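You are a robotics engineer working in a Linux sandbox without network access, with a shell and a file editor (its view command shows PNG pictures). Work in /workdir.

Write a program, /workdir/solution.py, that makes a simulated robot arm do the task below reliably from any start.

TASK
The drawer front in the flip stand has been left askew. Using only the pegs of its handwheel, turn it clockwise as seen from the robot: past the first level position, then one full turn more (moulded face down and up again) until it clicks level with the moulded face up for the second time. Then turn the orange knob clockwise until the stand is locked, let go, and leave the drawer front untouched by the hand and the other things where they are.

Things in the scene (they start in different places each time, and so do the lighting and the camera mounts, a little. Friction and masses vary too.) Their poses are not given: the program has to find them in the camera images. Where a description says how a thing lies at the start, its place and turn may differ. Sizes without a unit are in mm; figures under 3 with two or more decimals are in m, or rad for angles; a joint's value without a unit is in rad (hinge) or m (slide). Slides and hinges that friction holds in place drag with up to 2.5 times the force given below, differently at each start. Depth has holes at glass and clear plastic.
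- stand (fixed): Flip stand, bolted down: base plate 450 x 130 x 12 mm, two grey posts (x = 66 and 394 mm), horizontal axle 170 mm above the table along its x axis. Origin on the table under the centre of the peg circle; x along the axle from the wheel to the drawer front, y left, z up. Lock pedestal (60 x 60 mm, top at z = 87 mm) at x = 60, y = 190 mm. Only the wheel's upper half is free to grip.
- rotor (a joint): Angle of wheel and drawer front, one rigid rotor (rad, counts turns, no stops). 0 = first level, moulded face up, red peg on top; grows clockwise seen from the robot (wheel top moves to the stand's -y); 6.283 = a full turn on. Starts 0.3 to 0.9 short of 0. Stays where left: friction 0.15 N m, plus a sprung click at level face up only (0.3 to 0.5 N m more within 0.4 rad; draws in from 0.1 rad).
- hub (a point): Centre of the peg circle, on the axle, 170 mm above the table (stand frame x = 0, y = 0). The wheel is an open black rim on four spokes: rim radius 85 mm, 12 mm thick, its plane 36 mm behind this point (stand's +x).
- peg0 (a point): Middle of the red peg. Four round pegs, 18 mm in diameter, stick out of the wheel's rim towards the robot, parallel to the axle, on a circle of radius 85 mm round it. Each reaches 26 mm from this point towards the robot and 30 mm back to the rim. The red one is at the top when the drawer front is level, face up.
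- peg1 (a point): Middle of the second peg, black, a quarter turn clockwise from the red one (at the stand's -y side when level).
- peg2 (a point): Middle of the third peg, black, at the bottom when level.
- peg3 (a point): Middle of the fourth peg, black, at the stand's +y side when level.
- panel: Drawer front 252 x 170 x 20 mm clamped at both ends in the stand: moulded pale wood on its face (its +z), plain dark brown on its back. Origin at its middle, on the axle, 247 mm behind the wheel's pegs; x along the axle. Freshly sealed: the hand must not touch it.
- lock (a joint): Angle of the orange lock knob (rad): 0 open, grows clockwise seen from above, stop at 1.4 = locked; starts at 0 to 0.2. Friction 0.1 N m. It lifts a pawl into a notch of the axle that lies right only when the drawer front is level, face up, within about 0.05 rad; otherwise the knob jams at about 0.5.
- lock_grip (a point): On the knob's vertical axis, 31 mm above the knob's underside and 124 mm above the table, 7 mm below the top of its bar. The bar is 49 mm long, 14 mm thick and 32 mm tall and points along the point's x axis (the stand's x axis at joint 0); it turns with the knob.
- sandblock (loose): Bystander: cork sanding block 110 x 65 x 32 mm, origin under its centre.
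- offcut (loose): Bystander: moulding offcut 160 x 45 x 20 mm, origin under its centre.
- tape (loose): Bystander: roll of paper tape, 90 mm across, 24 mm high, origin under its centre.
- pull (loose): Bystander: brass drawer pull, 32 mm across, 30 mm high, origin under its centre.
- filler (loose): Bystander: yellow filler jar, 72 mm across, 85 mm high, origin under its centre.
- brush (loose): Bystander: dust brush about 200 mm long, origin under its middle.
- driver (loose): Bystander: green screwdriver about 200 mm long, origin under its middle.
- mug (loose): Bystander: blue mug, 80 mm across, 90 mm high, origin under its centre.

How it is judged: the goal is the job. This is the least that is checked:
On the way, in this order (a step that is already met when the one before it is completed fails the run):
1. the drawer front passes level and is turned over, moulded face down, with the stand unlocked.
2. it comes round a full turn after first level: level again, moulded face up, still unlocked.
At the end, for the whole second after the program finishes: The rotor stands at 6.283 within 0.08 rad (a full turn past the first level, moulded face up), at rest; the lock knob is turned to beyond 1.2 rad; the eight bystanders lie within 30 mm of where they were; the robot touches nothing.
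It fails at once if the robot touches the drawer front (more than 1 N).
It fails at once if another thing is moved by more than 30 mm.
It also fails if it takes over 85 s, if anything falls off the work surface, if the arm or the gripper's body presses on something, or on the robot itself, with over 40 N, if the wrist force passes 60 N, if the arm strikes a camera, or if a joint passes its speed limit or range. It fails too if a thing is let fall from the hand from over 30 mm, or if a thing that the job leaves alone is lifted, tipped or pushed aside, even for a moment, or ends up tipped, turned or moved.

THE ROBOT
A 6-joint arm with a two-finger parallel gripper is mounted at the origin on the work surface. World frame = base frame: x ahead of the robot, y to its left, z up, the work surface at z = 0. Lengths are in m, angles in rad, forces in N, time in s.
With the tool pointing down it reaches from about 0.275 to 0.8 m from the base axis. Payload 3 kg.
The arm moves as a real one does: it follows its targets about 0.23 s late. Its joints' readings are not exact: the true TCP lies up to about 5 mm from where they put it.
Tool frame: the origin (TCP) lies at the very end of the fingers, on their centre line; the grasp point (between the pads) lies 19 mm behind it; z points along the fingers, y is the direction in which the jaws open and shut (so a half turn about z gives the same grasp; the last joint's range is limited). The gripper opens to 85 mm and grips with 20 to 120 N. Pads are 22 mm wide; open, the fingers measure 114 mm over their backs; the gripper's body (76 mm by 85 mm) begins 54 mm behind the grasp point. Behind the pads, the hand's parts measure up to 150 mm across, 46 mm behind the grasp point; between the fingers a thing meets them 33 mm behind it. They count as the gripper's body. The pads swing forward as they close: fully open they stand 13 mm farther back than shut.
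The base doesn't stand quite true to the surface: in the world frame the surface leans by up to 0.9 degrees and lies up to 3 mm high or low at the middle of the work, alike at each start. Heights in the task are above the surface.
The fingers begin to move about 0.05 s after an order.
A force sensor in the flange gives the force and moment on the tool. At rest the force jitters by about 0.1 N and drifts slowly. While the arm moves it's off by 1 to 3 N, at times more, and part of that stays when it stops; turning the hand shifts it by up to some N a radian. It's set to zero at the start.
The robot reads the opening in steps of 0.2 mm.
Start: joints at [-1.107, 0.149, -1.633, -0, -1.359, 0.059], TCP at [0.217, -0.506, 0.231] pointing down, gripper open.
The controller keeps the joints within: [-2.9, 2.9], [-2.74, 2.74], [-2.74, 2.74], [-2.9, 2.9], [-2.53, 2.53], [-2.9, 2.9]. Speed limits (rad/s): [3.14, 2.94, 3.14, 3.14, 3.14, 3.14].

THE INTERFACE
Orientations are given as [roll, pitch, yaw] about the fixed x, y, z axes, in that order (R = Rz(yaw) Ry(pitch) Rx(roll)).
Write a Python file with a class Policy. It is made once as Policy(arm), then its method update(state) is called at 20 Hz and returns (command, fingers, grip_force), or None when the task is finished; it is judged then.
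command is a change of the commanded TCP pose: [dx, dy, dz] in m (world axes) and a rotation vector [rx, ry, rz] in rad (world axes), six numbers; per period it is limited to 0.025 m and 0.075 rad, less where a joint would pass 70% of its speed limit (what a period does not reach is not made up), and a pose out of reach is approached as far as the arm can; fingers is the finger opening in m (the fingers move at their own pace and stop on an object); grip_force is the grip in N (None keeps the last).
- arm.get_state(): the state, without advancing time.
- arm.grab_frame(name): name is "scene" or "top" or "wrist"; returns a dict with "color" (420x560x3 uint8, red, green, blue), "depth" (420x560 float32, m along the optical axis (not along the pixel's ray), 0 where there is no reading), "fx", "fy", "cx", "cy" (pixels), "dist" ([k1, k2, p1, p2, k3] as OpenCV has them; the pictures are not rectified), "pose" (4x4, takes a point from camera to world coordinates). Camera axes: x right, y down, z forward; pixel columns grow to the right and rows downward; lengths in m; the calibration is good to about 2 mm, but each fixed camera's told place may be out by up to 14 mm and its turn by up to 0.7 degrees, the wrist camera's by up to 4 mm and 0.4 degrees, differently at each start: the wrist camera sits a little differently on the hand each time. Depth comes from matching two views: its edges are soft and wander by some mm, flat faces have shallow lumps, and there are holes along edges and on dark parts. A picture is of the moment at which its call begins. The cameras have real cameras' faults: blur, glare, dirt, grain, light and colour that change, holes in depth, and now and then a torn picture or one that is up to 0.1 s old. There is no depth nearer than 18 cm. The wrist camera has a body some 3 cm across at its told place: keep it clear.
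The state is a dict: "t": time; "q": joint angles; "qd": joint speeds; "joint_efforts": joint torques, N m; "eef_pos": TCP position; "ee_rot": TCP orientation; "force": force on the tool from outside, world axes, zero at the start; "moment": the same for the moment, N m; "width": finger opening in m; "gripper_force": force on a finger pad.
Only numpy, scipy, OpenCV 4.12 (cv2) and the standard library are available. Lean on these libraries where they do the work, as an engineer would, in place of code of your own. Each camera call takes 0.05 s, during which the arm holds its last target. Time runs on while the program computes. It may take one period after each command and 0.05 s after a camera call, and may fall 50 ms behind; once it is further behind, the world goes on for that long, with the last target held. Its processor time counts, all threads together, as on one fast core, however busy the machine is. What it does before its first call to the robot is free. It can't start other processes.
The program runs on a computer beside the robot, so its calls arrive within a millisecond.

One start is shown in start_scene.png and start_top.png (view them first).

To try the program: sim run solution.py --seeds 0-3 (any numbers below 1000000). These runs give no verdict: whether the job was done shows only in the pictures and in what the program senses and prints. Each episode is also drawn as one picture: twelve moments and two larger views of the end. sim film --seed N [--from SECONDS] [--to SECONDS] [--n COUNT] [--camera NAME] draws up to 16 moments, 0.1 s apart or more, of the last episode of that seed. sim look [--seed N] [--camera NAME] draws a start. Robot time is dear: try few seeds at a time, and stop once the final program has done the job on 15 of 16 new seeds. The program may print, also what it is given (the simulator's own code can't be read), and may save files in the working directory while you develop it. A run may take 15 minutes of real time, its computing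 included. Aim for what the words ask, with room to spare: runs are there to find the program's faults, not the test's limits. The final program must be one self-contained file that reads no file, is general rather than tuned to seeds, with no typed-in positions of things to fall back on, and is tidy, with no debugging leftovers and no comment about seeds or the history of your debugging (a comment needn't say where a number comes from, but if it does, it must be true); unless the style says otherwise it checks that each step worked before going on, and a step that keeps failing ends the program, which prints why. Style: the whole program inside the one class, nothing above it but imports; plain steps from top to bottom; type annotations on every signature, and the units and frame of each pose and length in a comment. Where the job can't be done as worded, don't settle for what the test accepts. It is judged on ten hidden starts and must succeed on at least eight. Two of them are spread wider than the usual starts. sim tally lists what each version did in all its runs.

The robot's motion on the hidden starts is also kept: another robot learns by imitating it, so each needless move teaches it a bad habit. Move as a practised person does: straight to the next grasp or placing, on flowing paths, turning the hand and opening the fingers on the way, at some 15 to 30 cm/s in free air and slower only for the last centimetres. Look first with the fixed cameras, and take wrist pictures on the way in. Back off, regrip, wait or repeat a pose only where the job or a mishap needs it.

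View /workdir/start_scene.png

View /workdir/start_top.png

```bash
cd /workdir; ls -la; sim --help; which python python3; python3 -c "import numpy, scipy, cv2; print(numpy.__version__, scipy.__version__, cv2.__version__)"; nproc
```

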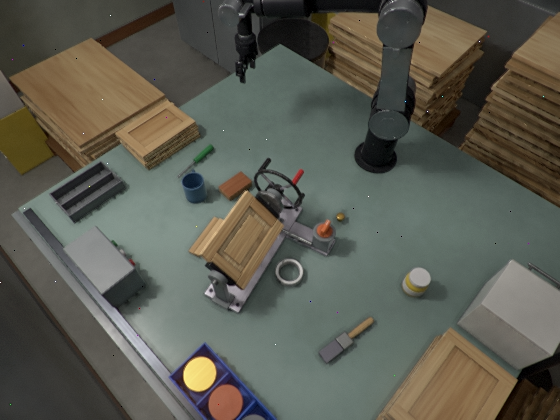

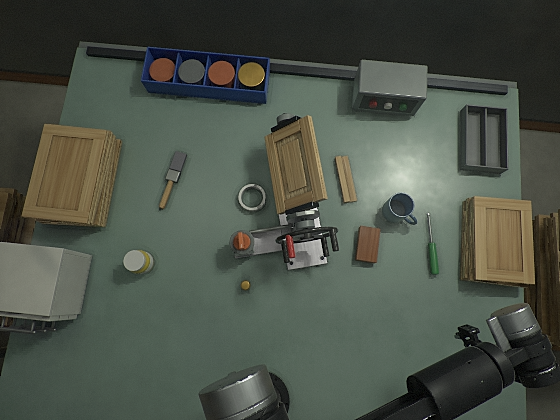

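```text
total 656
drwxr-xr-x  3 agent agent   4096 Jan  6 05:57 .
drwxr-xr-x 23 root  root    4096 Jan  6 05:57 ..
drwxr-xr-x  2 agent agent   4096 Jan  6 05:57 pics
-rw-r--r--  1 agent agent 325939 Jan  1  1970 start_scene.png
-rw-r--r--  1 agent agent 329048 Jan  1  1970 start_top.png
usage: sim [-h] {run,look,film,tally} ...

positional arguments:
  {run,look,film,tally}

options:
  -h, --help            show this help message and exit
/bin/python
/bin/python3
2.3.5 1.16.1 4.12.0
4
```

```bash
cd /workdir; sim run --help; sim look --help; sim film --help; sim tally; ls pics; python3 -c "import matplotlib; print('mpl')"; python3 -c "
import cv2
for n in ['scene','top']:
    im=cv2.imread(f'start_{n}.png'); print(im.shape)
    c=im[130:330,170:370] if n=='scene' else im[100:300,190:390]
    cv2.imwrite(f'/tmp/{n}_z.png',cv2.resize(c,None,fx=5,fy=5,interpolation=cv2.INTER_CUBIC))
"
```

View /tmp/scene_z.png

View /tmp/top_z.png

```text
usage: sim run [-h] [--seeds SEEDS] [--film] program

positional arguments:
  program

options:
  -h, --help     show this help message and exit
  --seeds SEEDS
  --film
usage: sim look [-h] [--seed SEED] [--camera CAMERA]

options:
  -h, --help       show this help message and exit
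  --seed SEED
  --camera CAMERA
usage: sim film [-h] [--seed SEED] [--from START] [--to STOP] [--n N]
                [--camera CAMERA]

options:
  -h, --help       show this help message and exit
  --seed SEED
  --from START
  --to STOP
  --n N
  --camera CAMERA
no runs yet
(420, 560, 3)
(420, 560, 3)
Traceback (most recent call last):
  File "<string>", line 1, in <module>
    import matplotlib; print('mpl')
    ^^^^^^^^^^^^^^^^^
ModuleNotFoundError: No module named 'matplotlib'
```

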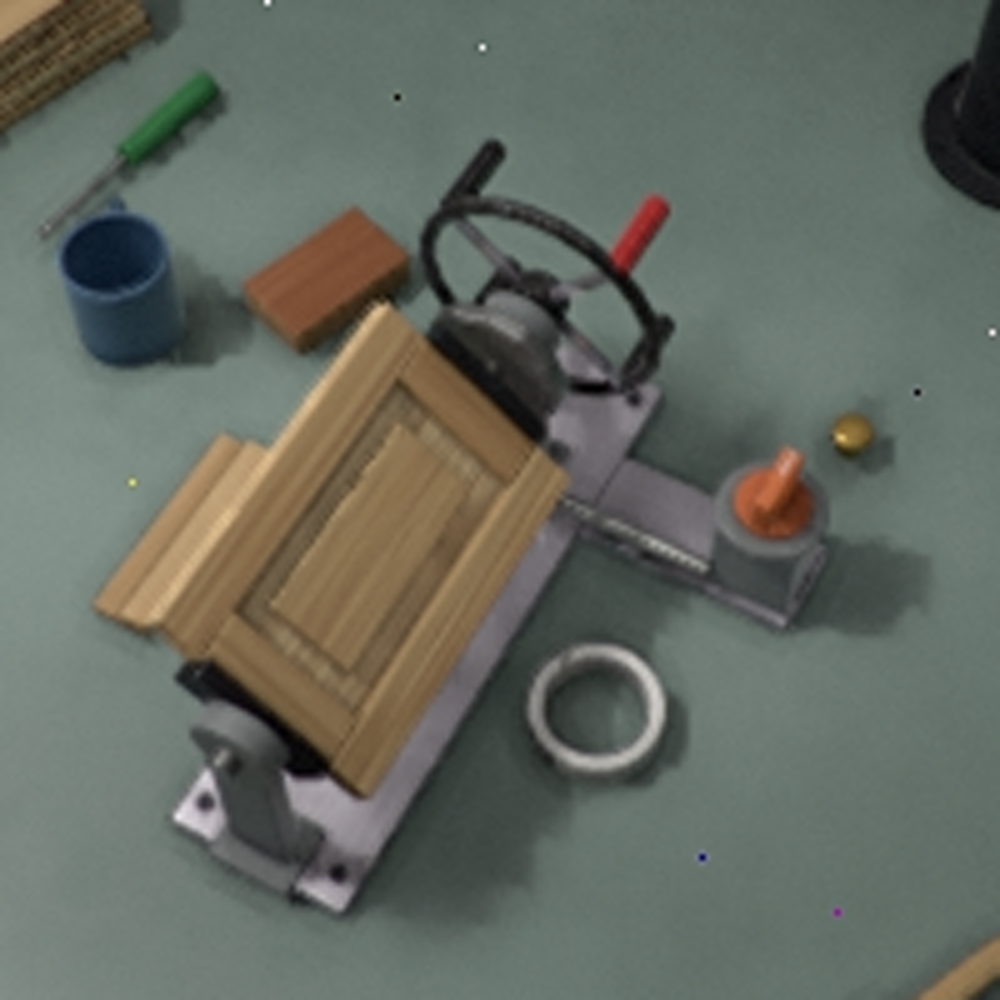

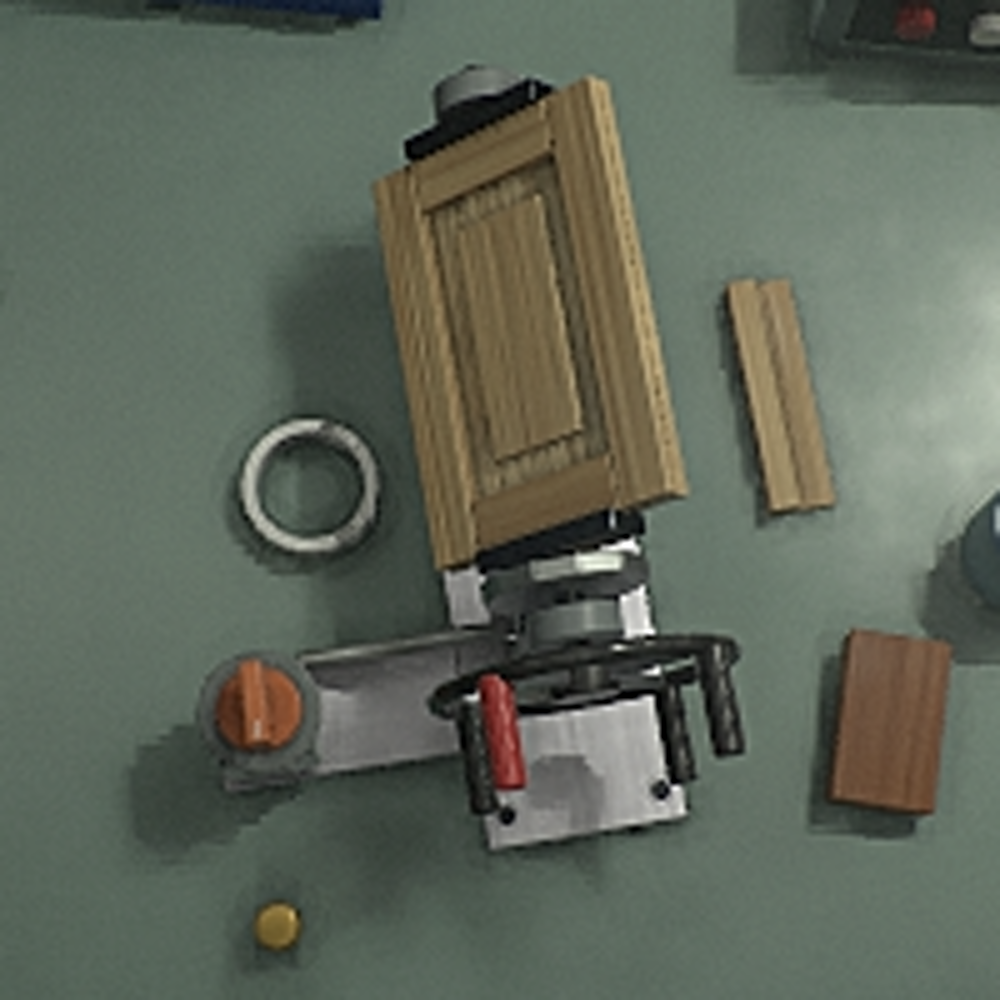

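```bash
cd /workdir; mkdir -p data dev; cat > dev/probe0.py <<'E'
import numpy as np, pickle, time, os
class Policy:
    def __init__(self, arm):
        self.arm=arm
        d={'state':arm.get_state()}
        for n in ['top','scene','wrist']:
            d[n]=[arm.grab_frame(n) for _ in range(2)]
        k=len([f for f in os.listdir('data') if f.startswith('p0_')])
        tag='%08x'%(int(d['top'][0]['color'].astype(np.int64).sum()))
        pickle.dump(d,open(f'data/p0_{tag}.pkl','wb'))
        print(tag, d['state'])
        for n in ['top','scene','wrist']:
            print(n,{k:v for k,v in d[n][0].items() if k not in('color','depth')})
    def update(self,s): return None
E
time sim run dev/probe0.py --seeds 0-5; ls data pics
```

```text
seed 0: ran (1.6 s)
  peaks (forces smoothed over 0.04 s; joint_speed as a share of its limit): {'wrist_N': 0.02, 'joint_speed': 0.0}
  printed:
    0402a412 {'t': 0.0, 'q': array([-1.10712010e+00,  1.49603054e-01, -1.63352531e+00,  8.10495910e-05,
           -1.35949669e+00,  5.88754674e-02]), 'qd': array([ 0.00064746, -0.0002671 , -0.00110628, -0.00039588, -0.0004393 ,
           -0.00019676]), 'joint_efforts': array([ 3.00486616e-01, -2.52414130e+01,  2.53214850e+01, -7.34946166e-01,
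           -3.23064429e-02,  2.41620579e-02]), 'eef_pos': array([ 0.21652849, -0.50532458,  0.23076085]), 'ee_rot': array([-3.14157431e+00,  1.03527126e-03, -1.16601260e+00]), 'force': array([0., 0., 0.]), 'moment': array([-5.76904774e-05, -8.11723448e-04,  4.91019955e-04]), 'gripper_force': 0.0, 'width': 0.085436}
    top {'fx': 404.2675, 'fy': 404.39000000000004, 'cx': 282.69666666666666, 'cy': 211.36083333333335, 'dist': array([ 5.900e-03, -4.444e-02, -1.500e-04, -7.000e-05,  3.001e-02]), 'pose': array([[-3.02706002e-02, -9.78798149e-01,  2.02578071e-01,
             3.26639849e-01],
           [-9.99541459e-01,  2.94902709e-02, -6.86993101e-03,
            -2.99846487e-02],
           [ 7.50193564e-04, -2.02693138e-01, -9.79242018e-01,
             1.30823751e+00],
           [ 0.00000000e+00,  0.00000000e+00,  0.00000000e+00,
             1.00000000e+00]])}
    scene {'fx': 400.6741666666667, 'fy': 400.6741666666667, 'cx': 279.5, 'cy': 209.5, 'dist': array([0., 0., 0., 0., 0.]), 'pose': array([[-0.71917218,  0.57716507, -0.38687447,  1.03577318],
           [ 0.69459905,  0.61159681, -0.37878953,  0.46935271],
           [ 0.01798711, -0.54113753, -0.84074172,  1.23785622],
           [ 0.        ,  0.        ,  0.        ,  1.        ]])}
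    wrist {'fx': 204.64448105436574, 'fy': 204.16705107084022, 'cx': 278.01235584843494, 'cy': 208.21993410214168, 'dist': array([0., 0., 0., 0., 0.]), 'pose': array([[-9.19240997e-01, -3.72942647e-01, -1.26133944e-01,
             2.49379350e-01],
           [-3.93695133e-01,  8.71080873e-01,  2.93636263e-01,
            -5.81288729e-01],
           [ 3.63380433e-04,  3.19580811e-01, -9.47558955e-01,
             3.72988710e-01],
           [ 0.00000000e+00,  0.00000000e+00,  0.00000000e+00,
             1.00000000e+00]])}
seed 1: ran (1.6 s)
  peaks (forces smoothed over 0.04 s; joint_speed as a share of its limit): {'wrist_N': 0.02, 'joint_speed': 0.0}
  printed:
    04fb4ed4 {'t': 0.0, 'q': array([-1.10710872e+00,  1.49613484e-01, -1.63354118e+00,  6.97211674e-05,
           -1.35949347e+00,  5.89055704e-02]), 'qd': array([-2.08942467e-04,  3.36610298e-04, -9.23620914e-04,  6.80034387e-05,
            1.94381474e-03,  8.83826846e-04]), 'joint_efforts': array([  0.31354451, -25.32037402,  25.35128761,  -0.72600374,
             0.03423368,   0.05615033]), 'eef_pos': array([ 0.21652834, -0.5053182 ,  0.23074787]), 'ee_rot': array([-3.14158675e+00,  1.05766633e-03, -1.16602894e+00]), 'force': array([0., 0., 0.]), 'moment': array([0.00940834, 0.00627186, 0.00354516]), 'gripper_force': 0.0, 'width': 0.085436}
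    top {'fx': 404.2675, 'fy': 404.39000000000004, 'cx': 282.69666666666666, 'cy': 211.36083333333335, 'dist': array([ 5.900e-03, -4.444e-02, -1.500e-04, -7.000e-05,  3.001e-02]), 'pose': array([[-0.03888621, -0.97675559,  0.2107994 ,  0.29938255],
           [-0.99918041,  0.04038194,  0.00279388, -0.01634309],
           [-0.01124143, -0.21051799, -0.97752535,  1.32316344],
           [ 0.        ,  0.        ,  0.        ,  1.        ]])}
    scene {'fx': 400.6741666666667, 'fy': 400.6741666666667, 'cx': 279.5, 'cy': 209.5, 'dist': array([0., 0., 0., 0., 0.]), 'pose': array([[-0.69801053,  0.59942226, -0.3917579 ,  1.04158344],
           [ 0.71600723,  0.59241606, -0.36929237,  0.45012307],
           [ 0.01072161, -0.53827145, -0.84270332,  1.19182528],
           [ 0.        ,  0.        ,  0.        ,  1.        ]])}
    wrist {'fx': 204.64448105436574, 'fy': 204.16705107084022, 'cx': 278.01235584843494, 'cy': 208.21993410214168, 'dist': array([0., 0., 0., 0., 0.]), 'pose': array([[-9.19240997e-01, -3.72942647e-01, -1.26133944e-01,
             2.49380222e-01],
           [-3.93695133e-01,  8.71080873e-01,  2.93636263e-01,
            -5.81288084e-01],
           [ 3.63380433e-04,  3.19580811e-01, -9.47558955e-01,
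             3.72984043e-01],
           [ 0.00000000e+00,  0.00000000e+00,  0.00000000e+00,
             1.00000000e+00]])}
seed 2: ran (1.6 s)
  peaks (forces smoothed over 0.04 s; joint_speed as a share of its limit): {'wrist_N': 0.02, 'joint_speed': 0.0}
  printed:
    03c5b63e {'t': 0.0, 'q': array([-1.10709340e+00,  1.49613873e-01, -1.63353386e+00,  7.99882927e-05,
           -1.35950586e+00,  5.89147009e-02]), 'qd': array([-0.00036338, -0.00043661,  0.00092146,  0.00056638,  0.00134374,
           -0.00110739]), 'joint_efforts': array([  0.30070293, -25.37345248,  25.31913177,  -0.73614658,
            -0.02684261,  -0.04329917]), 'eef_pos': array([ 0.21653851, -0.50531259,  0.23075076]), 'ee_rot': array([-3.14157707e+00,  1.06370000e-03, -1.16602491e+00]), 'force': array([0., 0., 0.]), 'moment': array([-0.00014443,  0.00136683,  0.00103071]), 'gripper_force': 0.0, 'width': 0.085436}
    top {'fx': 404.2675, 'fy': 404.39000000000004, 'cx': 282.69666666666666, 'cy': 211.36083333333335, 'dist': array([ 5.900e-03, -4.444e-02, -1.500e-04, -7.000e-05,  3.001e-02]), 'pose': array([[-0.09987249, -0.97264894,  0.20971297,  0.31796146],
           [-0.99499   ,  0.09667147, -0.02548594, -0.00316675],
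           [ 0.00451561, -0.21120765, -0.97743078,  1.33718865],
           [ 0.        ,  0.        ,  0.        ,  1.        ]])}
    scene {'fx': 400.6741666666667, 'fy': 400.6741666666667, 'cx': 279.5, 'cy': 209.5, 'dist': array([0., 0., 0., 0., 0.]), 'pose': array([[-0.7118849 ,  0.58831717, -0.38353982,  1.05230315],
           [ 0.70228487,  0.5932443 , -0.39351896,  0.48188163],
           [-0.00398115, -0.54949442, -0.8354879 ,  1.21549156],
           [ 0.        ,  0.        ,  0.        ,  1.        ]])}
    wrist {'fx': 204.64448105436574, 'fy': 204.16705107084022, 'cx': 278.01235584843494, 'cy': 208.21993410214168, 'dist': array([0., 0., 0., 0., 0.]), 'pose': array([[-9.19240997e-01, -3.72942647e-01, -1.26133944e-01,
             2.49384044e-01],
           [-3.93695133e-01,  8.71080873e-01,  2.93636263e-01,
            -5.81291675e-01],
           [ 3.63380433e-04,  3.19580811e-01, -9.47558955e-01,
             3.72977886e-01],
           [ 0.00000000e+00,  0.00000000e+00,  0.00000000e+00,
             1.00000000e+00]])}
seed 3: ran (1.6 s)
  peaks (forces smoothed over 0.04 s; joint_speed as a share of its limit): {'wrist_N': 0.02, 'joint_speed': 0.0}
  printed:
    0461d704 {'t': 0.0, 'q': array([-1.10710444e+00,  1.49611825e-01, -1.63354523e+00,  7.86949356e-05,
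           -1.35947816e+00,  5.88995737e-02]), 'qd': array([-0.00056733,  0.00073707,  0.00026945,  0.0008129 ,  0.00034868,
           -0.00081656]), 'joint_efforts': array([ 2.50304773e-01, -2.54626296e+01,  2.53055661e+01, -6.68590990e-01,
            1.57232546e-03, -8.55929762e-03]), 'eef_pos': array([ 0.21653441, -0.50531884,  0.23074634]), 'ee_rot': array([-3.14157723e+00,  1.04527698e-03, -1.16602055e+00]), 'force': array([0., 0., 0.]), 'moment': array([-0.00740666,  0.00116009,  0.00564628]), 'gripper_force': 0.0, 'width': 0.085436}
    top {'fx': 404.2675, 'fy': 404.39000000000004, 'cx': 282.69666666666666, 'cy': 211.36083333333335, 'dist': array([ 5.900e-03, -4.444e-02, -1.500e-04, -7.000e-05,  3.001e-02]), 'pose': array([[ 0.02332791, -0.98391414,  0.17711233,  0.3300525 ],
           [-0.99972605, -0.02329624,  0.00225858, -0.01946965],
           [ 0.00190381, -0.1771165 , -0.98418805,  1.33634869],
           [ 0.        ,  0.        ,  0.        ,  1.        ]])}
    scene {'fx': 400.6741666666667, 'fy': 400.6741666666667, 'cx': 279.5, 'cy': 209.5, 'dist': array([0., 0., 0., 0., 0.]), 'pose': array([[-0.71237003,  0.58852188, -0.38232308,  1.05414807],
           [ 0.70179566,  0.59470955, -0.39217776,  0.46825384],
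           [-0.003434  , -0.54768836, -0.83667536,  1.21737307],
           [ 0.        ,  0.        ,  0.        ,  1.        ]])}
    wrist {'fx': 204.64448105436574, 'fy': 204.16705107084022, 'cx': 278.01235584843494, 'cy': 208.21993410214168, 'dist': array([0., 0., 0., 0., 0.]), 'pose': array([[-9.19240997e-01, -3.72942647e-01, -1.26133944e-01,
             2.49380993e-01],
           [-3.93695133e-01,  8.71080873e-01,  2.93636263e-01,
            -5.81290161e-01],
           [ 3.63380433e-04,  3.19580811e-01, -9.47558955e-01,
             3.72985739e-01],
           [ 0.00000000e+00,  0.00000000e+00,  0.00000000e+00,
             1.00000000e+00]])}
seed 4: ran (1.6 s)
  peaks (forces smoothed over 0.04 s; joint_speed as a share of its limit): {'wrist_N': 0.02, 'joint_speed': 0.0}
  printed:
    037e1d66 {'t': 0.0, 'q': array([-1.10710604e+00,  1.49613963e-01, -1.63353707e+00,  8.78205475e-05,
           -1.35949110e+00,  5.88987979e-02]), 'qd': array([-1.07177491e-04,  4.11559429e-04, -2.18333744e-04, -4.33251411e-04,
            2.17341776e-05,  9.78286068e-05]), 'joint_efforts': array([  0.29020161, -25.42017302,  25.30529637,  -0.71226749,
            -0.08069386,  -0.03287522]), 'eef_pos': array([ 0.21653576, -0.50531714,  0.23074874]), 'ee_rot': array([-3.14156873e+00,  1.05271762e-03, -1.16602329e+00]), 'force': array([0., 0., 0.]), 'moment': array([ 0.00131388, -0.0024574 ,  0.01149943]), 'gripper_force': 0.0, 'width': 0.085436}
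    top {'fx': 404.2675, 'fy': 404.39000000000004, 'cx': 282.69666666666666, 'cy': 211.36083333333335, 'dist': array([ 5.900e-03, -4.444e-02, -1.500e-04, -7.000e-05,  3.001e-02]), 'pose': array([[ 0.07842079, -0.97435427,  0.21091217,  0.30207825],
           [-0.99690765, -0.07771264,  0.01165716, -0.03060781],
           [ 0.00503233, -0.21117412, -0.97743551,  1.32307708],
           [ 0.        ,  0.        ,  0.        ,  1.        ]])}
    scene {'fx': 400.6741666666667, 'fy': 400.6741666666667, 'cx': 279.5, 'cy': 209.5, 'dist': array([0., 0., 0., 0., 0.]), 'pose': array([[-0.69488588,  0.59364203, -0.40586051,  1.05092696],
           [ 0.71911373,  0.57599378, -0.38872434,  0.49093334],
           [ 0.00301002, -0.56197892, -0.82714608,  1.22381844],
           [ 0.        ,  0.        ,  0.        ,  1.        ]])}
    wrist {'fx': 204.64448105436574, 'fy': 204.16705107084022, 'cx': 278.01235584843494, 'cy': 208.21993410214168, 'dist': array([0., 0., 0., 0., 0.]), 'pose': array([[-9.19240997e-01, -3.72942647e-01, -1.26133944e-01,
             2.49379196e-01],
           [-3.93695133e-01,  8.71080873e-01,  2.93636263e-01,
            -5.81286317e-01],
           [ 3.63380433e-04,  3.19580811e-01, -9.47558955e-01,
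             3.72983984e-01],
           [ 0.00000000e+00,  0.00000000e+00,  0.00000000e+00,
             1.00000000e+00]])}
seed 5: ran (1.6 s)
  peaks (forces smoothed over 0.04 s; joint_speed as a share of its limit): {'wrist_N': 0.02, 'joint_speed': 0.0}
  printed:
    051d697f {'t': 0.0, 'q': array([-1.10710358e+00,  1.49601895e-01, -1.63354003e+00,  6.13392925e-05,
           -1.35948894e+00,  5.88844976e-02]), 'qd': array([ 0.00036469,  0.00142531, -0.00046985, -0.0009858 ,  0.00097502,
           -0.00021623]), 'joint_efforts': array([  0.29615777, -25.530535  ,  25.24498392,  -0.68451377,
            -0.09685532,   0.02810987]), 'eef_pos': array([ 0.21652978, -0.5053206 ,  0.23075521]), 'ee_rot': array([ 3.14159141e+00,  1.03994265e-03, -1.16600097e+00]), 'force': array([0., 0., 0.]), 'moment': array([-0.01106694, -0.00389237, -0.00094416]), 'gripper_force': 0.0, 'width': 0.085436}
    top {'fx': 404.2675, 'fy': 404.39000000000004, 'cx': 282.69666666666666, 'cy': 211.36083333333335, 'dist': array([ 5.900e-03, -4.444e-02, -1.500e-04, -7.000e-05,  3.001e-02]), 'pose': array([[-0.10795139, -0.9737062 ,  0.2006059 ,  0.31339164],
           [-0.99415518,  0.10544599, -0.02316492, -0.00714469],
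           [ 0.00140273, -0.20193408, -0.97939811,  1.31291298],
           [ 0.        ,  0.        ,  0.        ,  1.        ]])}
    scene {'fx': 400.6741666666667, 'fy': 400.6741666666667, 'cx': 279.5, 'cy': 209.5, 'dist': array([0., 0., 0., 0., 0.]), 'pose': array([[-0.74232176,  0.55335357, -0.3778336 ,  1.04575368],
           [ 0.66980373,  0.62791163, -0.39634575,  0.4621469 ],
           [ 0.01792678, -0.54729043, -0.83675075,  1.2203283 ],
           [ 0.        ,  0.        ,  0.        ,  1.        ]])}
    wrist {'fx': 204.64448105436574, 'fy': 204.16705107084022, 'cx': 278.01235584843494, 'cy': 208.21993410214168, 'dist': array([0., 0., 0., 0., 0.]), 'pose': array([[-9.19240997e-01, -3.72942647e-01, -1.26133944e-01,
             2.49383617e-01],
           [-3.93695133e-01,  8.71080873e-01,  2.93636263e-01,
            -5.81292361e-01],
           [ 3.63380433e-04,  3.19580811e-01, -9.47558955e-01,
             3.72980912e-01],
           [ 0.00000000e+00,  0.00000000e+00,  0.00000000e+00,
             1.00000000e+00]])}
6 run
data:
p0_037e1d66.pkl
p0_03c5b63e.pkl
p0_0402a412.pkl
p0_0461d704.pkl
p0_04fb4ed4.pkl
p0_051d697f.pkl

pics:

real	0m16.358s
user	0m0.038s
sys	0m0.004s
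```

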